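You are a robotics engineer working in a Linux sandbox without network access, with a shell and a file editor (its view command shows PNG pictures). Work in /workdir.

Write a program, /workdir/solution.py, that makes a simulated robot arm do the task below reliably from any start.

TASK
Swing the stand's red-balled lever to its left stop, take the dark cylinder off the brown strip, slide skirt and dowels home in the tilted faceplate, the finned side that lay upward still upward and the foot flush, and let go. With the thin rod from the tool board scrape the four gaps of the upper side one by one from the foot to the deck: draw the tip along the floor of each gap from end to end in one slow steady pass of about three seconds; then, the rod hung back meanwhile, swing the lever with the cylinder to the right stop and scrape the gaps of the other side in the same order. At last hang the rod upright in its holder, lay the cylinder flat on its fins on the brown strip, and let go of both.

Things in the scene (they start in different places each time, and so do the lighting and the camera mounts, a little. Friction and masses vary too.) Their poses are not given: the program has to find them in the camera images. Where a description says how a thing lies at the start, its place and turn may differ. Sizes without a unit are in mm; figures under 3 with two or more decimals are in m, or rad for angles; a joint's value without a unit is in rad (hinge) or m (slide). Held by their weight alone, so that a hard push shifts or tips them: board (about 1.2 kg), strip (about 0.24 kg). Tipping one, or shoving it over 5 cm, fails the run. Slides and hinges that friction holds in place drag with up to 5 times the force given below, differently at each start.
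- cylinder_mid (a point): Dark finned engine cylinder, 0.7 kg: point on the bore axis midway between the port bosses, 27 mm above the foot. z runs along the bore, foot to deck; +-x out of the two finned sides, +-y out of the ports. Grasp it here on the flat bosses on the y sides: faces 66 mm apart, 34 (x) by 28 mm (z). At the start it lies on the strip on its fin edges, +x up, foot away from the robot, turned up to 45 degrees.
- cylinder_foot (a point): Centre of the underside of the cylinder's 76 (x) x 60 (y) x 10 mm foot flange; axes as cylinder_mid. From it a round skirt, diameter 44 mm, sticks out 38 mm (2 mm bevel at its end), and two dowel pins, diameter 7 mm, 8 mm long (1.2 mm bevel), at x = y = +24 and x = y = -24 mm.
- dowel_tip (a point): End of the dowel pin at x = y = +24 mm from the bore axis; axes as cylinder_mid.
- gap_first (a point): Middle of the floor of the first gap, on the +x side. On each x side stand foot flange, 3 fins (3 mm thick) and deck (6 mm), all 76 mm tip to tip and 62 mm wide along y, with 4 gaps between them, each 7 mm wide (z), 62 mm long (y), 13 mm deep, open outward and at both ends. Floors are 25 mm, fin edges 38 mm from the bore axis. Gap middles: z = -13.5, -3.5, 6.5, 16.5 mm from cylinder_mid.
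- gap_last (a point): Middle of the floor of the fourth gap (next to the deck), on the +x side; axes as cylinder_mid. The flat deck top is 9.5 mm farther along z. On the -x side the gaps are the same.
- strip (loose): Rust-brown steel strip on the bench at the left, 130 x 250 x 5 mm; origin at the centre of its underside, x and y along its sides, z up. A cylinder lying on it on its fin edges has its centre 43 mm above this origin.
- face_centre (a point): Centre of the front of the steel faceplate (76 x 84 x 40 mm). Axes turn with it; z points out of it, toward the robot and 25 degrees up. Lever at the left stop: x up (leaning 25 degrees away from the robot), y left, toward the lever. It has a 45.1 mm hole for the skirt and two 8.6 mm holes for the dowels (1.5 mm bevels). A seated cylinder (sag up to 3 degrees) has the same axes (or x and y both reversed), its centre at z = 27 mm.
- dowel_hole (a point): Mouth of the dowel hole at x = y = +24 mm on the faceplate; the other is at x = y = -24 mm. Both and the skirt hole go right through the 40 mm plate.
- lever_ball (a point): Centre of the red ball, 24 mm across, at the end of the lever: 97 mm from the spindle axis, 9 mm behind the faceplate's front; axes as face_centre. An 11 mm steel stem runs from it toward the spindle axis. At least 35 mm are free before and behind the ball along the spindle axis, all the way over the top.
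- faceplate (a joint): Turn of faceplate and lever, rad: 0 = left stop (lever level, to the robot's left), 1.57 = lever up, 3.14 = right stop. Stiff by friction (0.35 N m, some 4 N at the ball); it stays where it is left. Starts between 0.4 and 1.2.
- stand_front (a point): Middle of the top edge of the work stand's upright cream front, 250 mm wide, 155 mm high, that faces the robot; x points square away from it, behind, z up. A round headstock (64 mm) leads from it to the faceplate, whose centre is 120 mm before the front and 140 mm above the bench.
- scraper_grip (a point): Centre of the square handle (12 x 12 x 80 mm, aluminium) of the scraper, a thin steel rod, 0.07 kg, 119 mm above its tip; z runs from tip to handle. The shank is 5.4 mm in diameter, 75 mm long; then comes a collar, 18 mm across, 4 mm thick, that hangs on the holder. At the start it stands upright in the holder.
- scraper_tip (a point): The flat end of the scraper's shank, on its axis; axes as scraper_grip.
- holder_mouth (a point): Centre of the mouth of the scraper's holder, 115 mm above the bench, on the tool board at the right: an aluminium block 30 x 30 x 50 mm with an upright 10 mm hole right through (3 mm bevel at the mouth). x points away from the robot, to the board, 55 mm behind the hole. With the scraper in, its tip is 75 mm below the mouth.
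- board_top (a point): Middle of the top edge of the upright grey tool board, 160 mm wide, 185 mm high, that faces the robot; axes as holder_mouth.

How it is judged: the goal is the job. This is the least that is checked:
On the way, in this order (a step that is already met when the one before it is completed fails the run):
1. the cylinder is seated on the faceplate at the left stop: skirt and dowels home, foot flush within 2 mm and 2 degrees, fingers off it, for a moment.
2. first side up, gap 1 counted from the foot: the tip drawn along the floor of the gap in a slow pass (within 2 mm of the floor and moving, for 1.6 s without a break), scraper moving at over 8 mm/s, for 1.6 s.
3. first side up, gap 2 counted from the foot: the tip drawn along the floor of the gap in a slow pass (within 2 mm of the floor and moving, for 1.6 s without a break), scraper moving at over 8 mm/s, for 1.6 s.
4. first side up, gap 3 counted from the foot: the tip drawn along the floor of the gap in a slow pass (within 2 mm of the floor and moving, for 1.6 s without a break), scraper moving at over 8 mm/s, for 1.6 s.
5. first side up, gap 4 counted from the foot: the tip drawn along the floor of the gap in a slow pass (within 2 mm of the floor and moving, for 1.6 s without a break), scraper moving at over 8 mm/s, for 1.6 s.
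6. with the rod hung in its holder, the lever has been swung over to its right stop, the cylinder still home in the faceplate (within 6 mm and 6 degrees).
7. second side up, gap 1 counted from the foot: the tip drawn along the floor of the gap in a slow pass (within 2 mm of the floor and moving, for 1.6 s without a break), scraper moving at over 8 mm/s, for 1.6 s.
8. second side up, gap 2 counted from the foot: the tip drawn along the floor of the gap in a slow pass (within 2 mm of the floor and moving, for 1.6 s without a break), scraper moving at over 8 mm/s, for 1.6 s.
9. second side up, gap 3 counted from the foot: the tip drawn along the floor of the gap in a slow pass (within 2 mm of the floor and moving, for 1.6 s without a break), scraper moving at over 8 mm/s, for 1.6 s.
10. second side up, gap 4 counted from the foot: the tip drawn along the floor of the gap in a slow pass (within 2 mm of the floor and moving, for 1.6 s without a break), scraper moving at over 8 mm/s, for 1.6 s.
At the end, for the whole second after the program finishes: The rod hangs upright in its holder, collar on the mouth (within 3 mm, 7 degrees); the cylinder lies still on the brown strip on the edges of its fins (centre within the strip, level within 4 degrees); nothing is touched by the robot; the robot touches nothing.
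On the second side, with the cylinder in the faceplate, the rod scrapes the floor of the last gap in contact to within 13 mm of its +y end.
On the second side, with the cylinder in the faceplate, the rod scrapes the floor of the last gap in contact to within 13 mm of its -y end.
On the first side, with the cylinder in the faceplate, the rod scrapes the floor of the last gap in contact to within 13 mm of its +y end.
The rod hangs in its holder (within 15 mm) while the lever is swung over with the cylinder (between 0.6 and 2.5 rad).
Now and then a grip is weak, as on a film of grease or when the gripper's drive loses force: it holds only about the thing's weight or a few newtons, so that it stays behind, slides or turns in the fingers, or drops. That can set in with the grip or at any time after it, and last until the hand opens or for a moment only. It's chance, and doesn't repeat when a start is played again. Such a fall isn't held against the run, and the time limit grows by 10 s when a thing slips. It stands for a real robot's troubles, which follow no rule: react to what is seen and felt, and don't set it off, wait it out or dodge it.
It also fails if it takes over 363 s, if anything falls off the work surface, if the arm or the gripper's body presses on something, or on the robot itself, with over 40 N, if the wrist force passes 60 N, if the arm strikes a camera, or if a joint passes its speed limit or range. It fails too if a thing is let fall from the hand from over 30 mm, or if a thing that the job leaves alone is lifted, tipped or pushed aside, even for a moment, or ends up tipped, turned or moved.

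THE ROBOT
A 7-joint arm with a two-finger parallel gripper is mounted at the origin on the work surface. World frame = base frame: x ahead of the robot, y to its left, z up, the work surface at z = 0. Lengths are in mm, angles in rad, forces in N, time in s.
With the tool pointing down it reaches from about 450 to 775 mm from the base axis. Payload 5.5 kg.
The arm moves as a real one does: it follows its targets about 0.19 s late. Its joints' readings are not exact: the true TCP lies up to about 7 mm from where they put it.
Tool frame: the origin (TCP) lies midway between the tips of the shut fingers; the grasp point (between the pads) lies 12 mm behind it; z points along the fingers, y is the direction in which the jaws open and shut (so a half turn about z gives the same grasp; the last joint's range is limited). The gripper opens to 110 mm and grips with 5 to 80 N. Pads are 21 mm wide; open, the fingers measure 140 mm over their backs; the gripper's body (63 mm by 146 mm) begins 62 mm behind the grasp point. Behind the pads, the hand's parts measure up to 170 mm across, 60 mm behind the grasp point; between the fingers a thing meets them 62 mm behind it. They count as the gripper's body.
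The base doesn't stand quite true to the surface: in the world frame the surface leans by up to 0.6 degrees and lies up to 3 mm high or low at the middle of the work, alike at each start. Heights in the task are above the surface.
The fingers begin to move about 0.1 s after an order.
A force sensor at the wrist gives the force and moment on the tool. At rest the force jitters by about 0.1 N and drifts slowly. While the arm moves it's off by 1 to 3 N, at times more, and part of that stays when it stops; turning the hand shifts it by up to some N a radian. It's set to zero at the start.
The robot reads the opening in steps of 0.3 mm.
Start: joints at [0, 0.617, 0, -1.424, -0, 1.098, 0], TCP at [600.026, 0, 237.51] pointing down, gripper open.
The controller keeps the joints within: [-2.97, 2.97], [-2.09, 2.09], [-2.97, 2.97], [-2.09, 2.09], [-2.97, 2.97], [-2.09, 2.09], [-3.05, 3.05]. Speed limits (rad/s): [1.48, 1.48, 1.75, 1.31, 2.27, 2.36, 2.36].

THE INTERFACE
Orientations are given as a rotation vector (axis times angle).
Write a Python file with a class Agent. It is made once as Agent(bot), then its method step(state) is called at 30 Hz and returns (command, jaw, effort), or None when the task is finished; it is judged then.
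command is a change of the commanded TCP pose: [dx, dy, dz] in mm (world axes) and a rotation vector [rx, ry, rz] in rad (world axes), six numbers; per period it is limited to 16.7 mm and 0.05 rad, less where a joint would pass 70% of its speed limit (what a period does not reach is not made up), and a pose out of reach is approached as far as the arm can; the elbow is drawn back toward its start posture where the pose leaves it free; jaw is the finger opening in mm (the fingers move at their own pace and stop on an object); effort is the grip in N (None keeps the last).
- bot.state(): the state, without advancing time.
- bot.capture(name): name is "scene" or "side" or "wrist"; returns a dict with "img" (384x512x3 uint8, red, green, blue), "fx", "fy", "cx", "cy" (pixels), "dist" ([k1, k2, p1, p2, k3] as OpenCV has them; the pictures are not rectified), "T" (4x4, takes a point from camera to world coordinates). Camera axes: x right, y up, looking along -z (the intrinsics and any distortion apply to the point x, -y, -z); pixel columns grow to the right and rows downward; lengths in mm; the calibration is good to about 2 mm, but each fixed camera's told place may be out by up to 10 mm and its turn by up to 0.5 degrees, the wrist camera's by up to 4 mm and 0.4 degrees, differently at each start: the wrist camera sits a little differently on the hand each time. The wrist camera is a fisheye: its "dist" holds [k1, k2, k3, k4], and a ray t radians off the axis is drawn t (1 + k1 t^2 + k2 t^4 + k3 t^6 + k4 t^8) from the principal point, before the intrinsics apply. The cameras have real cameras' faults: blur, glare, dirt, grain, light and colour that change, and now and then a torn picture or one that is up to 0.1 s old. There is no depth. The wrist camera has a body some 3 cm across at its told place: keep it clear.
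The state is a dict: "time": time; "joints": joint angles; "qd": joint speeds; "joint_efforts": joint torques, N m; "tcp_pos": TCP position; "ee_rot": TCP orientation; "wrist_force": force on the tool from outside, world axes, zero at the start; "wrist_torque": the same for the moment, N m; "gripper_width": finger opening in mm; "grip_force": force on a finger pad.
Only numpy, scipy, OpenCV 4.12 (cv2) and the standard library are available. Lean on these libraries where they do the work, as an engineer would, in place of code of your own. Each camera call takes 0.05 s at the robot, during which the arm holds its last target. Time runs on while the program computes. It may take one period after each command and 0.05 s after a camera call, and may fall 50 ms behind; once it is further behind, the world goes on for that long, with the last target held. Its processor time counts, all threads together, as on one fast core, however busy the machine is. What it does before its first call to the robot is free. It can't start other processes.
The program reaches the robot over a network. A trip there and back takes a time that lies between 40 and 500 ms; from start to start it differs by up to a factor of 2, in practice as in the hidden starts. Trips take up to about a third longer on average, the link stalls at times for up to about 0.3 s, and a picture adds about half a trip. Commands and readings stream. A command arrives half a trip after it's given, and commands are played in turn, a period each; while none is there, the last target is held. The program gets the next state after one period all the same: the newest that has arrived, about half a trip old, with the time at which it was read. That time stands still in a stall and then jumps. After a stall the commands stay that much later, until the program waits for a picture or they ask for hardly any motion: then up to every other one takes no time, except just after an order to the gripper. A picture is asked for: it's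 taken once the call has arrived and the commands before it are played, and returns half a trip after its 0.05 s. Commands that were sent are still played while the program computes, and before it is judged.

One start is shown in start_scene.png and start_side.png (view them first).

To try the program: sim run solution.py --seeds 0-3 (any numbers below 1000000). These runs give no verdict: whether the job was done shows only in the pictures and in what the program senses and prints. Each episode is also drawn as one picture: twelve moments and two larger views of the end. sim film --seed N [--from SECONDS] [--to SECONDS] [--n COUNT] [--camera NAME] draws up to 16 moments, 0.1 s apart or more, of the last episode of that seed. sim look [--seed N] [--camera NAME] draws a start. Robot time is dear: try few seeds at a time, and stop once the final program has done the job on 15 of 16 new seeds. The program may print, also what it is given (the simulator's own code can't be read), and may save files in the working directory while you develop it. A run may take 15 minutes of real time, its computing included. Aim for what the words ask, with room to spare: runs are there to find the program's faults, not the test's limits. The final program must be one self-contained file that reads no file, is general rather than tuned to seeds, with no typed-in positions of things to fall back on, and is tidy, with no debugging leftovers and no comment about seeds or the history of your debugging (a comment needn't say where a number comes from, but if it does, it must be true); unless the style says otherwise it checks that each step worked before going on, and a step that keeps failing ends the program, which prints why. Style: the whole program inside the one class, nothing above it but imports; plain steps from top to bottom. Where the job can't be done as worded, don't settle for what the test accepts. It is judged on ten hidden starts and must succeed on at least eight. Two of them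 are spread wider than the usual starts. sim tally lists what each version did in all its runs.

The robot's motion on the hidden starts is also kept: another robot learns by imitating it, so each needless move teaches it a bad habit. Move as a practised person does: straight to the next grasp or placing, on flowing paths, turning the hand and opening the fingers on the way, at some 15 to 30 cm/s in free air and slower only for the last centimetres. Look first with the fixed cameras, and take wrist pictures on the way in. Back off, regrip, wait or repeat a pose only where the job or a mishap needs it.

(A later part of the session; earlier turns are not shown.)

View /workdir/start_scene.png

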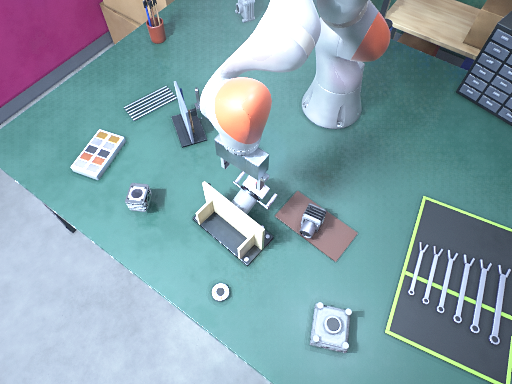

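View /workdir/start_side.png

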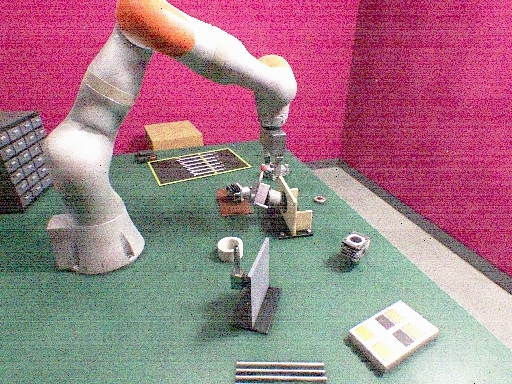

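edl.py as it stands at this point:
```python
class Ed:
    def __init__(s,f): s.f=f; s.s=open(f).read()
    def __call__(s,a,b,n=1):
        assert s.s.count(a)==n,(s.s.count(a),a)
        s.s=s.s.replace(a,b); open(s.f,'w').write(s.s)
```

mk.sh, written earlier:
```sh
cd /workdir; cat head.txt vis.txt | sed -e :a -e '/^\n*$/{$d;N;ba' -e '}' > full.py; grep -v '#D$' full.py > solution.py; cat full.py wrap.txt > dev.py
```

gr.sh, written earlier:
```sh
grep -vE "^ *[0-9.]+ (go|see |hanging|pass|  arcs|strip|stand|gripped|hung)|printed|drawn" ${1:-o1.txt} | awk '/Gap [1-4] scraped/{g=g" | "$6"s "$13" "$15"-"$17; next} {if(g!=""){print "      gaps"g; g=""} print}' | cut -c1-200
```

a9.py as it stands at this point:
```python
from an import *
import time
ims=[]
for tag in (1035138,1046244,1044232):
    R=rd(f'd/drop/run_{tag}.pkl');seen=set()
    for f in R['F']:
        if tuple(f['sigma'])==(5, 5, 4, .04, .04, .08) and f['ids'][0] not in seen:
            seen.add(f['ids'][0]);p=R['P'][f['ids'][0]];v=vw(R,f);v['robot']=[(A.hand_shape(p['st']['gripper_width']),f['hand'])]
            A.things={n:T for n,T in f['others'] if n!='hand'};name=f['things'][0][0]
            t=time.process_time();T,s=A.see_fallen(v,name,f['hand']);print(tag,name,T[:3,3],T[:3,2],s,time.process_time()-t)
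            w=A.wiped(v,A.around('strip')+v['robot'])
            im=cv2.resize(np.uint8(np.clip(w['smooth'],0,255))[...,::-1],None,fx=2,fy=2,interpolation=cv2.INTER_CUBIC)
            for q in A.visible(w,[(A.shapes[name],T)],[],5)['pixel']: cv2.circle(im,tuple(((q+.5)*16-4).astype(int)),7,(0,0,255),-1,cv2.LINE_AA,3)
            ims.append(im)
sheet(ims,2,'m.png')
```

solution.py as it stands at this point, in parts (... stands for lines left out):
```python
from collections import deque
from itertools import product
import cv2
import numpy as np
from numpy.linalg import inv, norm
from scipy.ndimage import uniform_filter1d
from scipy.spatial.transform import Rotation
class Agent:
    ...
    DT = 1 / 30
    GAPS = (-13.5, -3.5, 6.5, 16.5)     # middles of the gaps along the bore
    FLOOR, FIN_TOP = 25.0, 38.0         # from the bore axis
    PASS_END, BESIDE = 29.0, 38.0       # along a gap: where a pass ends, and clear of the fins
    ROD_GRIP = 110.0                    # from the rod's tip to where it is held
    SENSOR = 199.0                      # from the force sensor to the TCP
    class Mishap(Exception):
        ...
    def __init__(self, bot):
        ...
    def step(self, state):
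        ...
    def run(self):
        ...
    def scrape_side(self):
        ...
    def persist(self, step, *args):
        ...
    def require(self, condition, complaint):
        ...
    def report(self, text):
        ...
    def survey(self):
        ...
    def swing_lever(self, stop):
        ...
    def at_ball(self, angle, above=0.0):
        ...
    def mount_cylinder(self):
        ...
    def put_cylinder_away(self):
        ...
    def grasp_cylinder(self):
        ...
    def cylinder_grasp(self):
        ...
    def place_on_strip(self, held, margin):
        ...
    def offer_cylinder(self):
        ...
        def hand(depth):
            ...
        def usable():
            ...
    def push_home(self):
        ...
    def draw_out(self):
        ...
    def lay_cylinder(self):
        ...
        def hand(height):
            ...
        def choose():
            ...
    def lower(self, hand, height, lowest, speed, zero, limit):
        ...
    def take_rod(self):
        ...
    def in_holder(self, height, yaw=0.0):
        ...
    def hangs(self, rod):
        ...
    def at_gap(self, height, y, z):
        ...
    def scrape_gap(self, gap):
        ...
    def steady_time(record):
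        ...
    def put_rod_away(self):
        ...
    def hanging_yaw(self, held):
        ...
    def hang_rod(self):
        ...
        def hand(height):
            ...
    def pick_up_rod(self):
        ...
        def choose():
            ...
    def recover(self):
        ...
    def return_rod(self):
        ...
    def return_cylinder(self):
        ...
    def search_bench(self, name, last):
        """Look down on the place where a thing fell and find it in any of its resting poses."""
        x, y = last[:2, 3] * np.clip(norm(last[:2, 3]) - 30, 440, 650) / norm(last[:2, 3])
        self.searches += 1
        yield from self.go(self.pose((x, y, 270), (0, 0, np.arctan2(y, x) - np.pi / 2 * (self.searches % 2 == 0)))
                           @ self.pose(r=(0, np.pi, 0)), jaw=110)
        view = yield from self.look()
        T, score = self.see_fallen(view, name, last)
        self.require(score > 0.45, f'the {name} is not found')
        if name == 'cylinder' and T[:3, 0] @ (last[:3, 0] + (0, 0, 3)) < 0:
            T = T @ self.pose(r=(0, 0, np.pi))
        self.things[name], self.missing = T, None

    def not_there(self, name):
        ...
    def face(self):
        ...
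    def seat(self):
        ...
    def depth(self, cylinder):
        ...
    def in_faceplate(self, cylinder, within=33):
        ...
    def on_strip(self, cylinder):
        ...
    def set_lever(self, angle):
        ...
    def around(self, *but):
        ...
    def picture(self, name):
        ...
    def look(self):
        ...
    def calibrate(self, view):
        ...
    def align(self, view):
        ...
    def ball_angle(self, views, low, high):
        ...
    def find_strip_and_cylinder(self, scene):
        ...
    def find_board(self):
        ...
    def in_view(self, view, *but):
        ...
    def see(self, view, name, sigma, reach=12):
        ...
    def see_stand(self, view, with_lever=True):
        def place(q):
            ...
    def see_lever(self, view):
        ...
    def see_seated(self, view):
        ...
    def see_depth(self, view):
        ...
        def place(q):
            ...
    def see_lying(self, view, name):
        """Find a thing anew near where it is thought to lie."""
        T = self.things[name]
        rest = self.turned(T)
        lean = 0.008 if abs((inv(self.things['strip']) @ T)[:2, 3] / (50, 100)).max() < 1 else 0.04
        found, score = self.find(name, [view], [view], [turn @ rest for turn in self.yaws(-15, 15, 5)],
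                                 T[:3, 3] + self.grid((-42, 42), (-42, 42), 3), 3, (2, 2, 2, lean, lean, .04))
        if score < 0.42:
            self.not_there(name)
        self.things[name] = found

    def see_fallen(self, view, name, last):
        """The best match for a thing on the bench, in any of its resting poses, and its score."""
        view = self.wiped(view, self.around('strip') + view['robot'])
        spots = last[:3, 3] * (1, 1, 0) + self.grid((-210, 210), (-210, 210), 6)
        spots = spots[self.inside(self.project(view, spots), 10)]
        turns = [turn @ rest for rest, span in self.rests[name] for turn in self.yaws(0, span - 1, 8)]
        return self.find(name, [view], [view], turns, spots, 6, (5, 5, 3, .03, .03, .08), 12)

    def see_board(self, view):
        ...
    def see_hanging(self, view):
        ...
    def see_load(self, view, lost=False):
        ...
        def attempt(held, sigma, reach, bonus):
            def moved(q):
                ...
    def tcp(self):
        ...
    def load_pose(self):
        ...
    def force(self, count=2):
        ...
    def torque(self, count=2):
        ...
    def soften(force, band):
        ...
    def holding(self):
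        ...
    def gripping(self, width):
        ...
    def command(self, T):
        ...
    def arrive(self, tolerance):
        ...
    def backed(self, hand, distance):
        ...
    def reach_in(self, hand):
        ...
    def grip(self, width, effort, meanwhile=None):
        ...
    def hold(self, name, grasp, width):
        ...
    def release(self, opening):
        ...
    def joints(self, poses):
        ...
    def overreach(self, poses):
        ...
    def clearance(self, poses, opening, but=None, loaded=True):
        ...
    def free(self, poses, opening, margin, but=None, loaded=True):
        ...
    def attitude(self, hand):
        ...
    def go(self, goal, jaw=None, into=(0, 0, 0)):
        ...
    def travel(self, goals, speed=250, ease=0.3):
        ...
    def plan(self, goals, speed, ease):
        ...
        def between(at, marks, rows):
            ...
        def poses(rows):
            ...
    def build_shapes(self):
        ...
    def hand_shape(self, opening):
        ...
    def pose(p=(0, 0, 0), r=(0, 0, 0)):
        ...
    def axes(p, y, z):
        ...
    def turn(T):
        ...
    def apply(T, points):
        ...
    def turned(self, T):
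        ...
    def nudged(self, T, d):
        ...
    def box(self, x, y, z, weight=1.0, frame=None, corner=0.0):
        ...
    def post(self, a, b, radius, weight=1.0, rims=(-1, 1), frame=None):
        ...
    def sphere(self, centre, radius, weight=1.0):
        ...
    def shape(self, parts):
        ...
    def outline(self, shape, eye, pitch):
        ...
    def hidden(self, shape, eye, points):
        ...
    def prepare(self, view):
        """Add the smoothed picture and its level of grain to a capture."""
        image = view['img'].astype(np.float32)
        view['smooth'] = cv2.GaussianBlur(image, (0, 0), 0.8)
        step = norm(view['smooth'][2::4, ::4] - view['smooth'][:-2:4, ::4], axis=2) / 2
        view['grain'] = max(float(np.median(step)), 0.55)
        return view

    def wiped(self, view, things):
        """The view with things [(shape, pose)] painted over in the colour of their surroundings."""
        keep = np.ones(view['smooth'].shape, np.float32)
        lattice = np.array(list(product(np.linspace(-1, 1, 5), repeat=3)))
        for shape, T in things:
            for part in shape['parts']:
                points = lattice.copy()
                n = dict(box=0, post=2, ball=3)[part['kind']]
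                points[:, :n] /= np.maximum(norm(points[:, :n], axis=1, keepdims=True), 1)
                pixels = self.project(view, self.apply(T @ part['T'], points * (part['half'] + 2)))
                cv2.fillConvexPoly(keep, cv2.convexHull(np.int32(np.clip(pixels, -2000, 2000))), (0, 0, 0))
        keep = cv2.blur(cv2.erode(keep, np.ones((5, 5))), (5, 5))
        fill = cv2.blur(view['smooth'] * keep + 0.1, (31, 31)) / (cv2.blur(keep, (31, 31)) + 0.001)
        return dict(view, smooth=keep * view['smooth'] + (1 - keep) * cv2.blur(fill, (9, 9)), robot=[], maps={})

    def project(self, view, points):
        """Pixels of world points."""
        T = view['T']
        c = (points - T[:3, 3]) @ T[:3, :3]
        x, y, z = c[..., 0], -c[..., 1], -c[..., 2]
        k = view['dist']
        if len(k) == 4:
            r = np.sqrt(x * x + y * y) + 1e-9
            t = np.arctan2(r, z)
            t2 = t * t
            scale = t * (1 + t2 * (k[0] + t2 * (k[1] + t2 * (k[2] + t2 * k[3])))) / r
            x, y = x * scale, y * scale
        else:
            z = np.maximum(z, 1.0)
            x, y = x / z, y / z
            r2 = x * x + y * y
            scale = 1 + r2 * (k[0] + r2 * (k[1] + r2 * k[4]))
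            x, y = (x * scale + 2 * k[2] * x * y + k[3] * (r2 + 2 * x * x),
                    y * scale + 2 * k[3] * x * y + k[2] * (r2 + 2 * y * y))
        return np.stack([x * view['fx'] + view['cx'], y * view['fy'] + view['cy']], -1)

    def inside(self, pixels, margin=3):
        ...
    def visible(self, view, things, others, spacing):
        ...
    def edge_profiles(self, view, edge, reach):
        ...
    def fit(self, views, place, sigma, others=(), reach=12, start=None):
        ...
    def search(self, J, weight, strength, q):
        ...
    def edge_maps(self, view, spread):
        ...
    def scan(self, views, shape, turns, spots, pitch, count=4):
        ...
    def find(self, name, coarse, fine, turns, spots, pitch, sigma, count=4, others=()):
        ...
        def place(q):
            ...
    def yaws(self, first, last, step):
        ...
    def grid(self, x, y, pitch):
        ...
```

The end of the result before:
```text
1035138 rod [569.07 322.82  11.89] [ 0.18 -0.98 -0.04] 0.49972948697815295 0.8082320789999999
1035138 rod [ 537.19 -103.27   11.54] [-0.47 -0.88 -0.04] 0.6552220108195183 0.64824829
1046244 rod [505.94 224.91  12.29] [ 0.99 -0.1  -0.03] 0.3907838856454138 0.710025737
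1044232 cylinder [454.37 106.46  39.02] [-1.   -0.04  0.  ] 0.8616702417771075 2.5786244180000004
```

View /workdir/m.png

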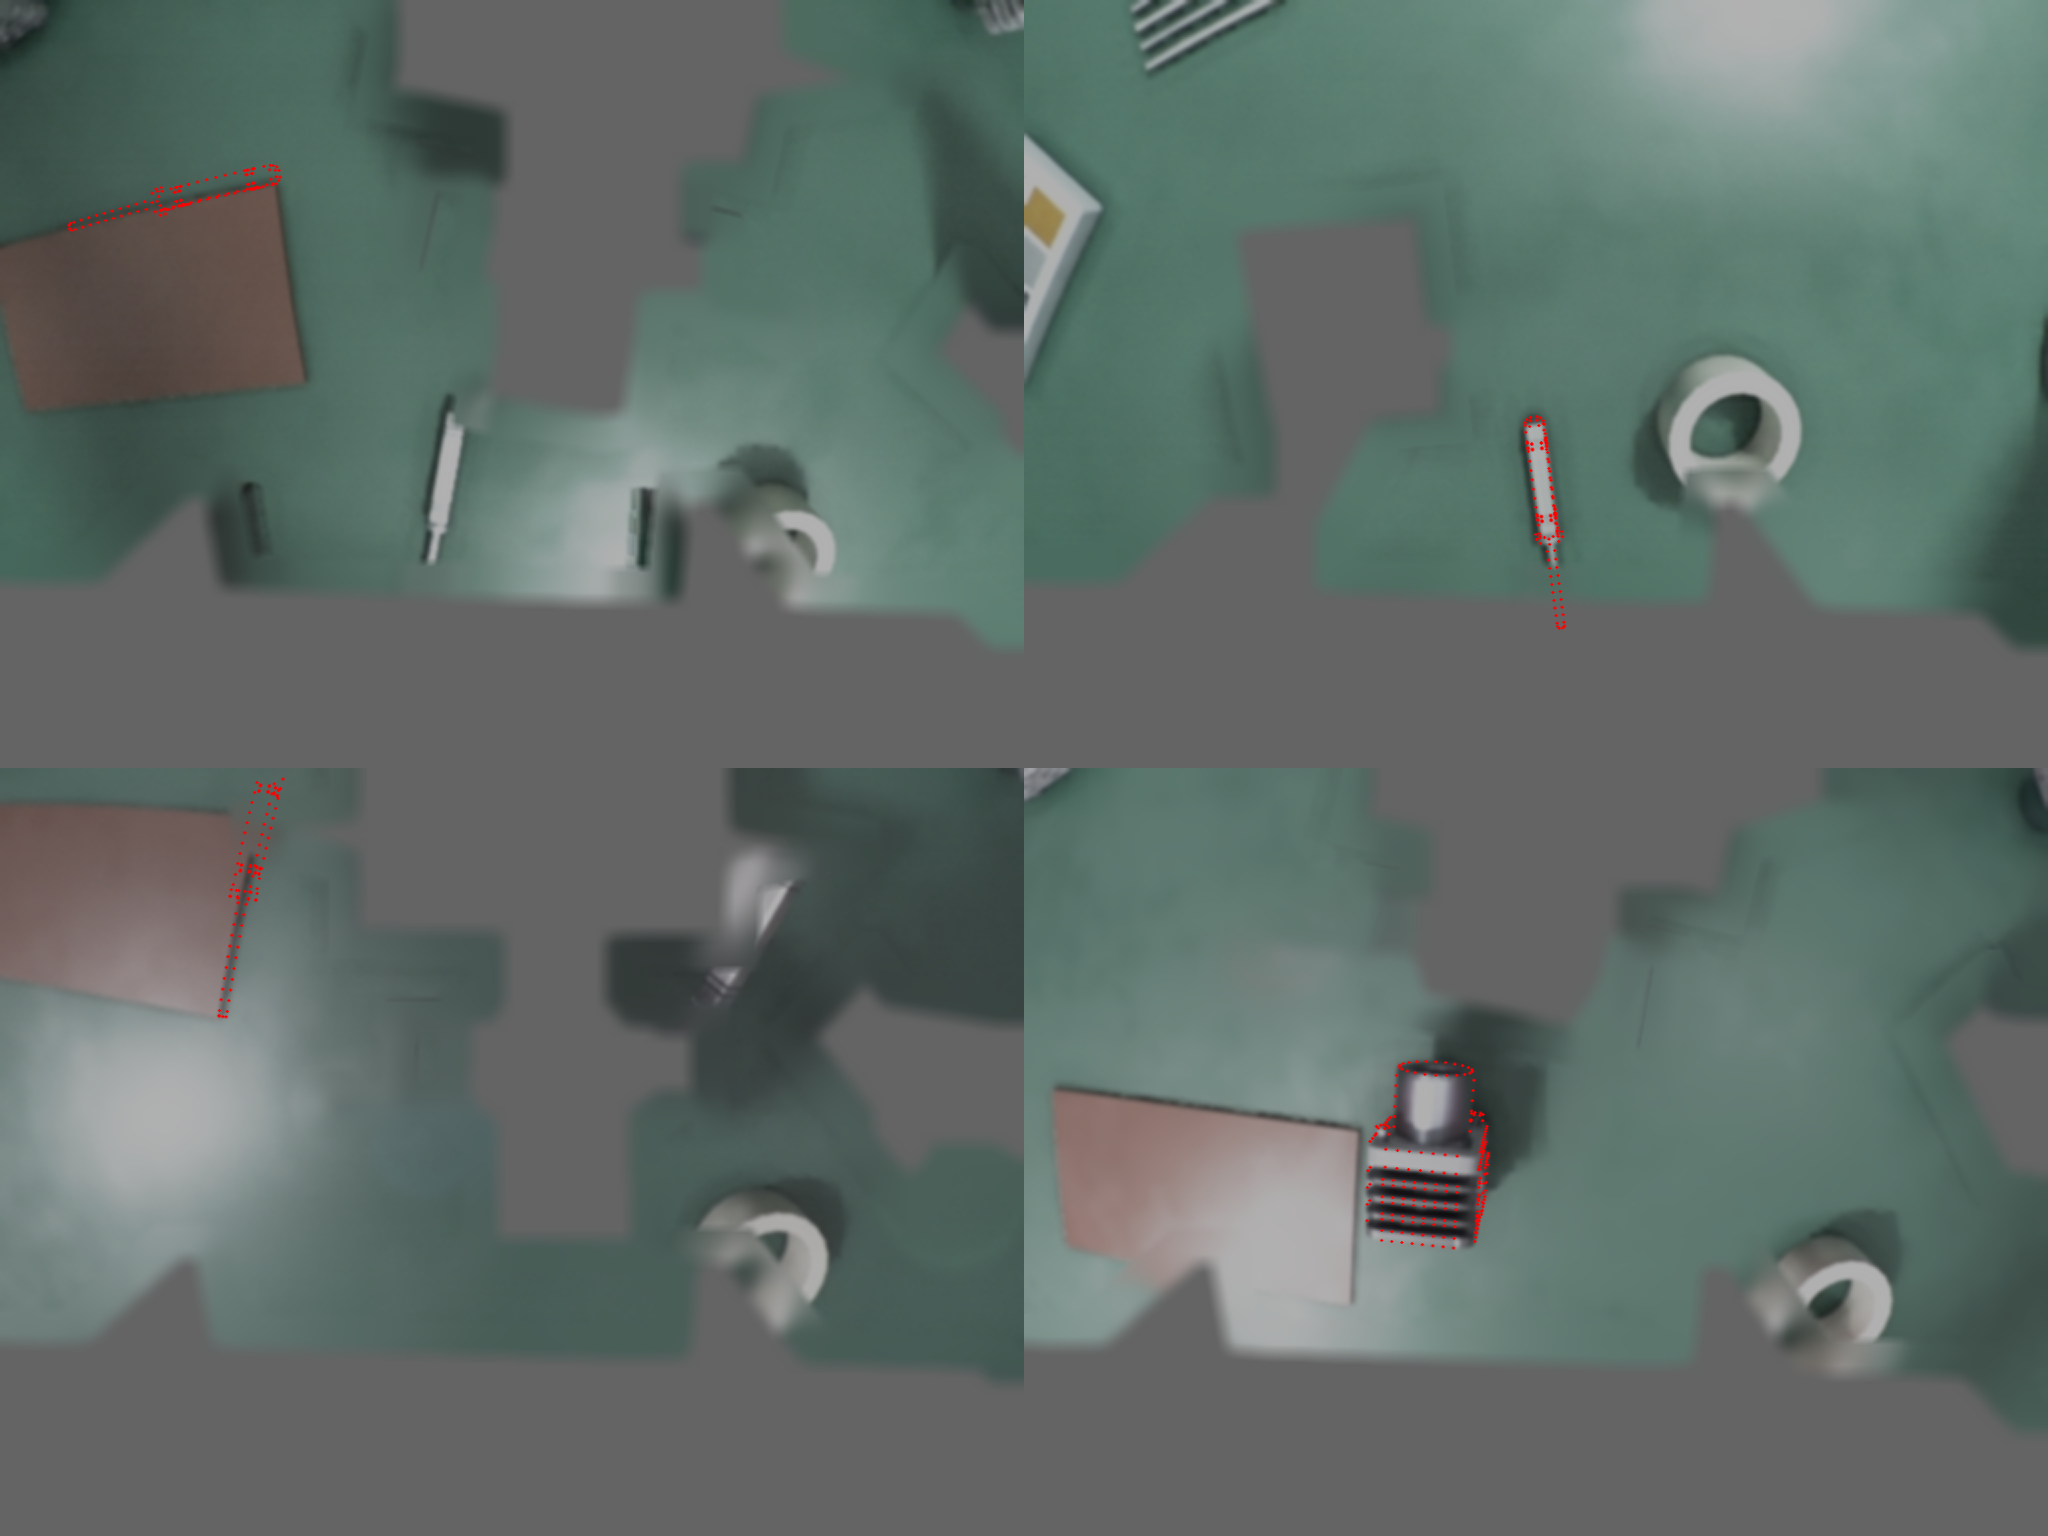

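```bash
cd /workdir && cat > ed7.py <<'EOF'
from edl import Ed
rep=Ed('vis.txt')
s=rep.s;a=s.index("    def wiped(");b=s.index("    def project(")
rep(s[a:b],'''    def wiped(self, view, things, bench):
        """The view with the bench points that things [(shape, pose)] cover painted over from round about."""
        keep = np.ones(view['smooth'].shape, np.float32)
        for shape, T in things:
            covered = bench[self.hidden(shape, self.apply(inv(T), view['T'][:3, 3]), self.apply(inv(T), bench))]
            pixels = self.project(view, covered)
            column, row = np.int32(pixels[self.inside(pixels, 0)]).T
            keep[row, column] = 0
        keep = cv2.blur(cv2.erode(keep, np.ones((15, 15))), (5, 5))
        fill = cv2.GaussianBlur(view['smooth'] * keep + 0.1, (0, 0), 9) / (cv2.GaussianBlur(keep, (0, 0), 9) + 0.001)
        return dict(view, smooth=keep * view['smooth'] + (1 - keep) * cv2.blur(fill, (25, 25)), robot=[], maps={})

''')
rep=Ed('head.txt')
rep("""        view = self.wiped(view, self.around('strip') + view['robot'])
        spots = last[:3, 3] * (1, 1, 0) + self.grid((-210, 210), (-210, 210), 6)
""","""        below = last[:3, 3] * (1, 1, 0)
        known = self.around() if name == 'rod' else self.around('strip')
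        view = self.wiped(view, known + view['robot'], below + self.grid((-360, 360), (-360, 360), 4))
        spots = below + self.grid((-210, 210), (-210, 210), 6)
""")
rep("""        T = self.things[name]
        rest = self.turned(T)
        lean = 0.008 if abs((inv(self.things['strip']) @ T)[:2, 3] / (50, 100)).max() < 1 else 0.04
        found, score = self.find(name, [view], [view], [turn @ rest for turn in self.yaws(-15, 15, 5)],
                                 T[:3, 3] + self.grid((-42, 42), (-42, 42), 3), 3, (2, 2, 2, lean, lean, .04))
""","""        def near(T):
            lean = 0.008 if self.on_strip(T) else 0.04
            return self.find(name, [view], [view], [turn @ self.turned(T) for turn in self.yaws(-15, 15, 5)],
                             T[:3, 3] + self.grid((-42, 42), (-42, 42), 3), 3, (2, 2, 2, lean, lean, .04))

        T = self.things[name]
        handle = self.pose(self.apply(T, (0, 0, 119)))
        other_way = handle @ self.pose(r=(0, 0, np.pi)) @ inv(handle) @ T
        found, score = max(map(near, [T, other_way] if name == 'rod' else [T]), key=lambda fit: fit[1])
""")
EOF
python3 ed7.py; sh mk.sh; sed -i "s/w=A.wiped(v,A.around('strip')+v\['robot'\])/w=A.wiped(v,(A.around() if name=='rod' else A.around('strip'))+v['robot'],f['hand'][:3,3]*(1,1,0)+A.grid((-360,360),(-360,360),4))/" a9.py; cat >> a9.py <<'EOF'
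R=rd('d/drop/run_1035138.pkl');f=[f for f in R['F'] if f['ids'][0]==19][0];v=vw(R,f);v['robot']=[(A.hand_shape(38),f['hand'])]
A.things={'rod':f['prior'][0][1],'strip':np.eye(4)};print(A.things['rod']);A.see_lying(v,'rod');print(A.things['rod'],A.apply(A.things['rod'],(0,0,102)))
EOF
python3 a9.py
```

View /workdir/m.png

```text
1035138 rod [294.78  67.69  12.27] [ 0.99 -0.14 -0.04] 0.7944517388308395 0.615737833
1035138 rod [ 541.   -106.48   11.62] [-0.51 -0.86 -0.04] 0.7652309466251049 0.5885608440000001
1046244 rod [ 299.81 -244.88   12.38] [ 0.69  0.72 -0.03] 0.4535046854736606 0.5665286319999998
1044232 cylinder [454.36 106.47  39.03] [-1.   -0.04  0.  ] 0.8616279126591199 2.2685380569999998
[[  0.03  -0.09  -1.   528.09]
 [ -0.    -1.     0.09  42.35]
 [ -1.    -0.    -0.03  12.08]
 [  0.     0.     0.     1.  ]]
[[ -0.07   0.15   0.99 294.04]
 [ -0.02   0.99  -0.15  70.7 ]
 [ -1.    -0.03  -0.07  11.72]
 [  0.     0.     0.     1.  ]] [394.65  55.46   4.73]
```

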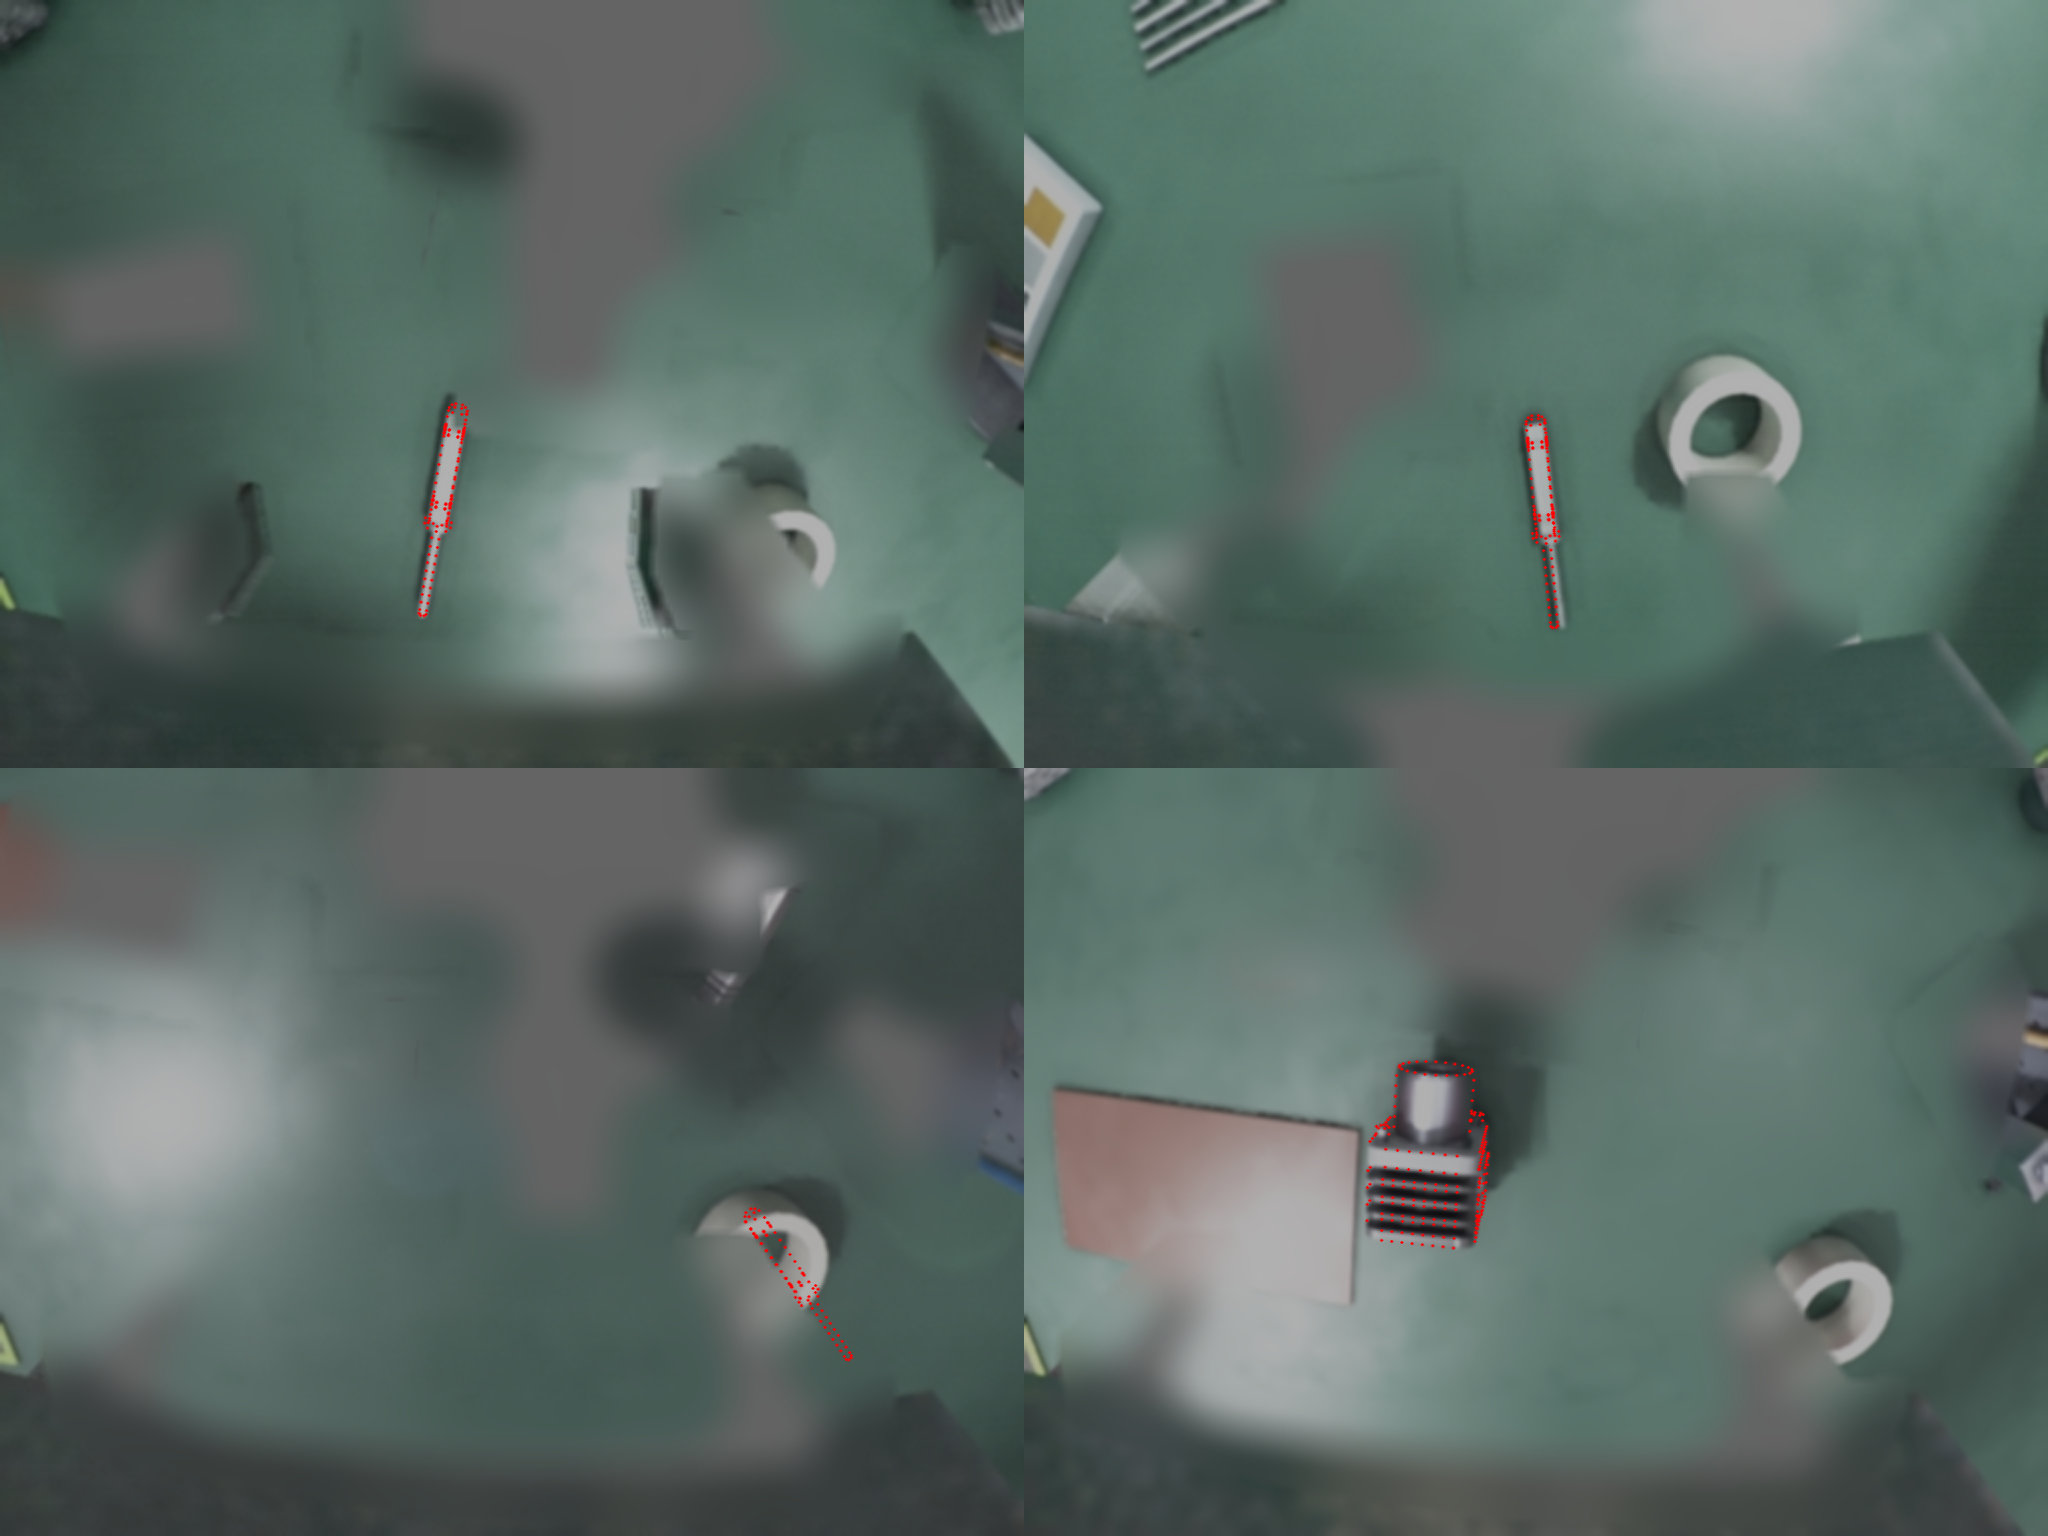

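```bash
cd /workdir && cat > ed8.py <<'EOF'
from edl import Ed
rep=Ed('head.txt')
rep("self.require(score > 0.45, f'the {name} is not found')","self.require(score > 0.57, f'the {name} is not found')")
rep("below = last[:3, 3] * (1, 1, 0)\n","below = np.array([*last[:2, 3], self.things['stand'][2, 3]])\n")
rep("""        return self.find(name, [view], [view], turns, spots, 6, (5, 5, 3, .03, .03, .08), 12)
""","""        sigma = (5, 5, .1, .001, .001, .08) if name == 'rod' else (5, 5, 3, .03, .03, .08)
        return self.find(name, [view], [view], turns, spots, 6, sigma, 12)
""")
rep("""            lean = 0.008 if self.on_strip(T) else 0.04
""","""            height, lean = (0.1, 0.001) if name == 'rod' else (2, 0.008 if self.on_strip(T) else 0.04)
""")
rep("(2, 2, 2, lean, lean, .04))","(2, 2, height, lean, lean, .04))")
EOF
python3 ed8.py; sh mk.sh; sed -i "s/1046244: ('rod', 1, 1.7)/1046244: ('rod', 1, 1.2)/; s/-1, 3.2)/-1, 2.3)/" hook.txt; cat dev.py hook.txt > devh.py; sim run devh.py --seeds 8-11 > o1.txt 2>&1; sed -i 's/|hung)|/|hung|lever|swung|board)|^     \\[ |/' gr.sh; sh gr.sh
```

```text
seed 8: stopped at 109.71 s: the force at the wrist passed 60 N (109.71 s, 1.41 s of it while the program computed)
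  peaks (forces smoothed over 0.04 s; joint_speed as a share of its limit): {'wrist_N': 65.81, 'joint_speed': 0.53}
    tag 1076772
      9.0 s  Lever at the left stop
      11.0 lying [-4.881 -0.261  1.416] 0.862
      21.2 seated [-0.962 -0.255 -1.044] [ 0.002 -0.001  0.   ] [10.421 -1.693 13.534] 0.0
     21.6 s  Cylinder seated, pushed with 14 N
      28.8 seated depth 0.45 0.853
      gaps | 2.9s 24.1 2.5-6.3 | 2.3s 23.5 1.8-5.0 | 2.9s 23.2 2.2-5.5 | 2.9s 22.4 2.0-4.9
     56.3 s  Rod hung in its holder
     66.9 s  Lever at the right stop
      73.3 seated depth 0.214 0.879
      gaps | 2.9s 21.8 2.2-6.4 | 2.9s 21.1 1.5-5.5 | 2.9s 21.0 2.1-5.7 | 2.9s 20.3 2.0-5.1
    102.5 s  Rod hung in its holder
     105.2 seated depth 1.66 0.973
seed 9: ran (33.83 s, 2.44 s of it while the program computed)
  peaks (forces smoothed over 0.04 s; joint_speed as a share of its limit): {'wrist_N': 25.79, 'joint_speed': 0.57}
    tag 1046244
      7.4 s  Lever at the left stop
       9.6 lying [-6.423 -1.118  2.449] 0.844
      20.3 seated [-1.33   0.453 -0.32 ] [0.002 0.001 0.   ] [11.056  0.519 14.023] 0.0
     20.5 s  Cylinder seated, pushed with 14 N
     26.5 s  Mishap in scrape_gap: the grip on the rod is weak
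     26.6 s  Mishap in scrape_gap: the rod has left the hand
      29.1 searched [[   0.036    0.065   -0.997  705.287]
     29.1 s  Mishap in scrape_gap: the rod is not found
      31.7 searched [[  -0.036   -0.041    0.999  469.393]
     31.7 s  Stopped: the rod lies where it cannot be grasped
seed 10: ran (130.16 s, 6.9 s of it while the program computed)
  peaks (forces smoothed over 0.04 s; joint_speed as a share of its limit): {'wrist_N': 25.66, 'joint_speed': 0.58}
    tag 1044232
      8.1 s  Lever at the left stop
      10.7 lying [-2.358 -3.118  1.119] 0.896
     14.4 s  Mishap in mount_cylinder: the grip on the cylinder is weak
     14.5 s  Mishap in mount_cylinder: the cylinder has left the hand
      16.4 seated depth 0.8 0.328
     16.4 s  Mishap in mount_cylinder: the cylinder is not where it was thought to be
      18.1 searched [[ -0.999   0.047  -0.014 480.851]
     18.1 s  Mishap in mount_cylinder: the cylinder is not found
      22.5 searched [[  0.003   0.075  -0.997 457.556]
      27.3 lying [ 0.542  3.322 -0.554] 0.55
      37.0 seated [ 1.556  0.033 -0.968] [-0.001  0.043  0.   ] [ 5.842  0.579 14.163] 0.0
     37.4 s  Cylinder seated, pushed with 14 N
      44.7 seated depth 0.392 0.904
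      gaps | 2.9s 23.4 2.0-4.8 | 2.9s 23.2 1.9-5.0 | 2.9s 22.9 2.2-4.4 | 2.9s 22.6 1.8-4.6
     72.5 s  Rod hung in its holder
     83.6 s  Lever at the right stop
      90.2 seated depth 0.091 0.927
      gaps | 2.9s 23.5 2.2-5.0 | 2.9s 23.1 1.7-4.7 | 2.9s 22.7 2.1-4.7 | 2.9s 22.3 1.8-4.3
    118.3 s  Rod hung in its holder
     120.9 seated depth 1.506 0.948
     127.2 laid 1.417 [-1.237 -1.667 10.049]
     128.7 lying [ 0.141 -0.072 -0.838] 0.878
    128.7 s  Cylinder on the strip
    128.7 s  Done
seed 11: ran (89.69 s, 2.15 s of it while the program computed)
  peaks (forces smoothed over 0.04 s; joint_speed as a share of its limit): {'wrist_N': 27.77, 'joint_speed': 0.54}
    tag 1035138
      7.8 s  Lever at the left stop
      10.6 lying [-1.827  3.691  0.7  ] 0.813
      21.1 seated [ 0.226 -0.19  -0.998] [ 0.003  0.008 -0.   ] [13.241 -0.735 13.606] 0.0
     21.4 s  Cylinder seated, pushed with 14 N
      28.9 seated depth 0.478 0.846
      gaps | 2.9s 25.9 2.1-5.7 | 2.9s 25.5 2.0-4.7 | 2.9s 25.1 2.2-4.5 | 2.9s 24.5 2.1-5.1
     56.4 s  Rod hung in its holder
     67.9 s  Lever at the right stop
      74.8 seated depth 0.293 0.863
      gaps | 2.9s 25.6 2.0-5.2
     81.4 s  Mishap in scrape_gap: the grip on the rod is weak
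     81.5 s  Mishap in scrape_gap: the rod has left the hand
      84.5 searched [[ -0.03    0.539   0.841 370.077]
      88.2 lying [11.742 -5.676 -0.002] 0.648
     88.2 s  Stopped: the rod lies where it cannot be grasped
4 run
```

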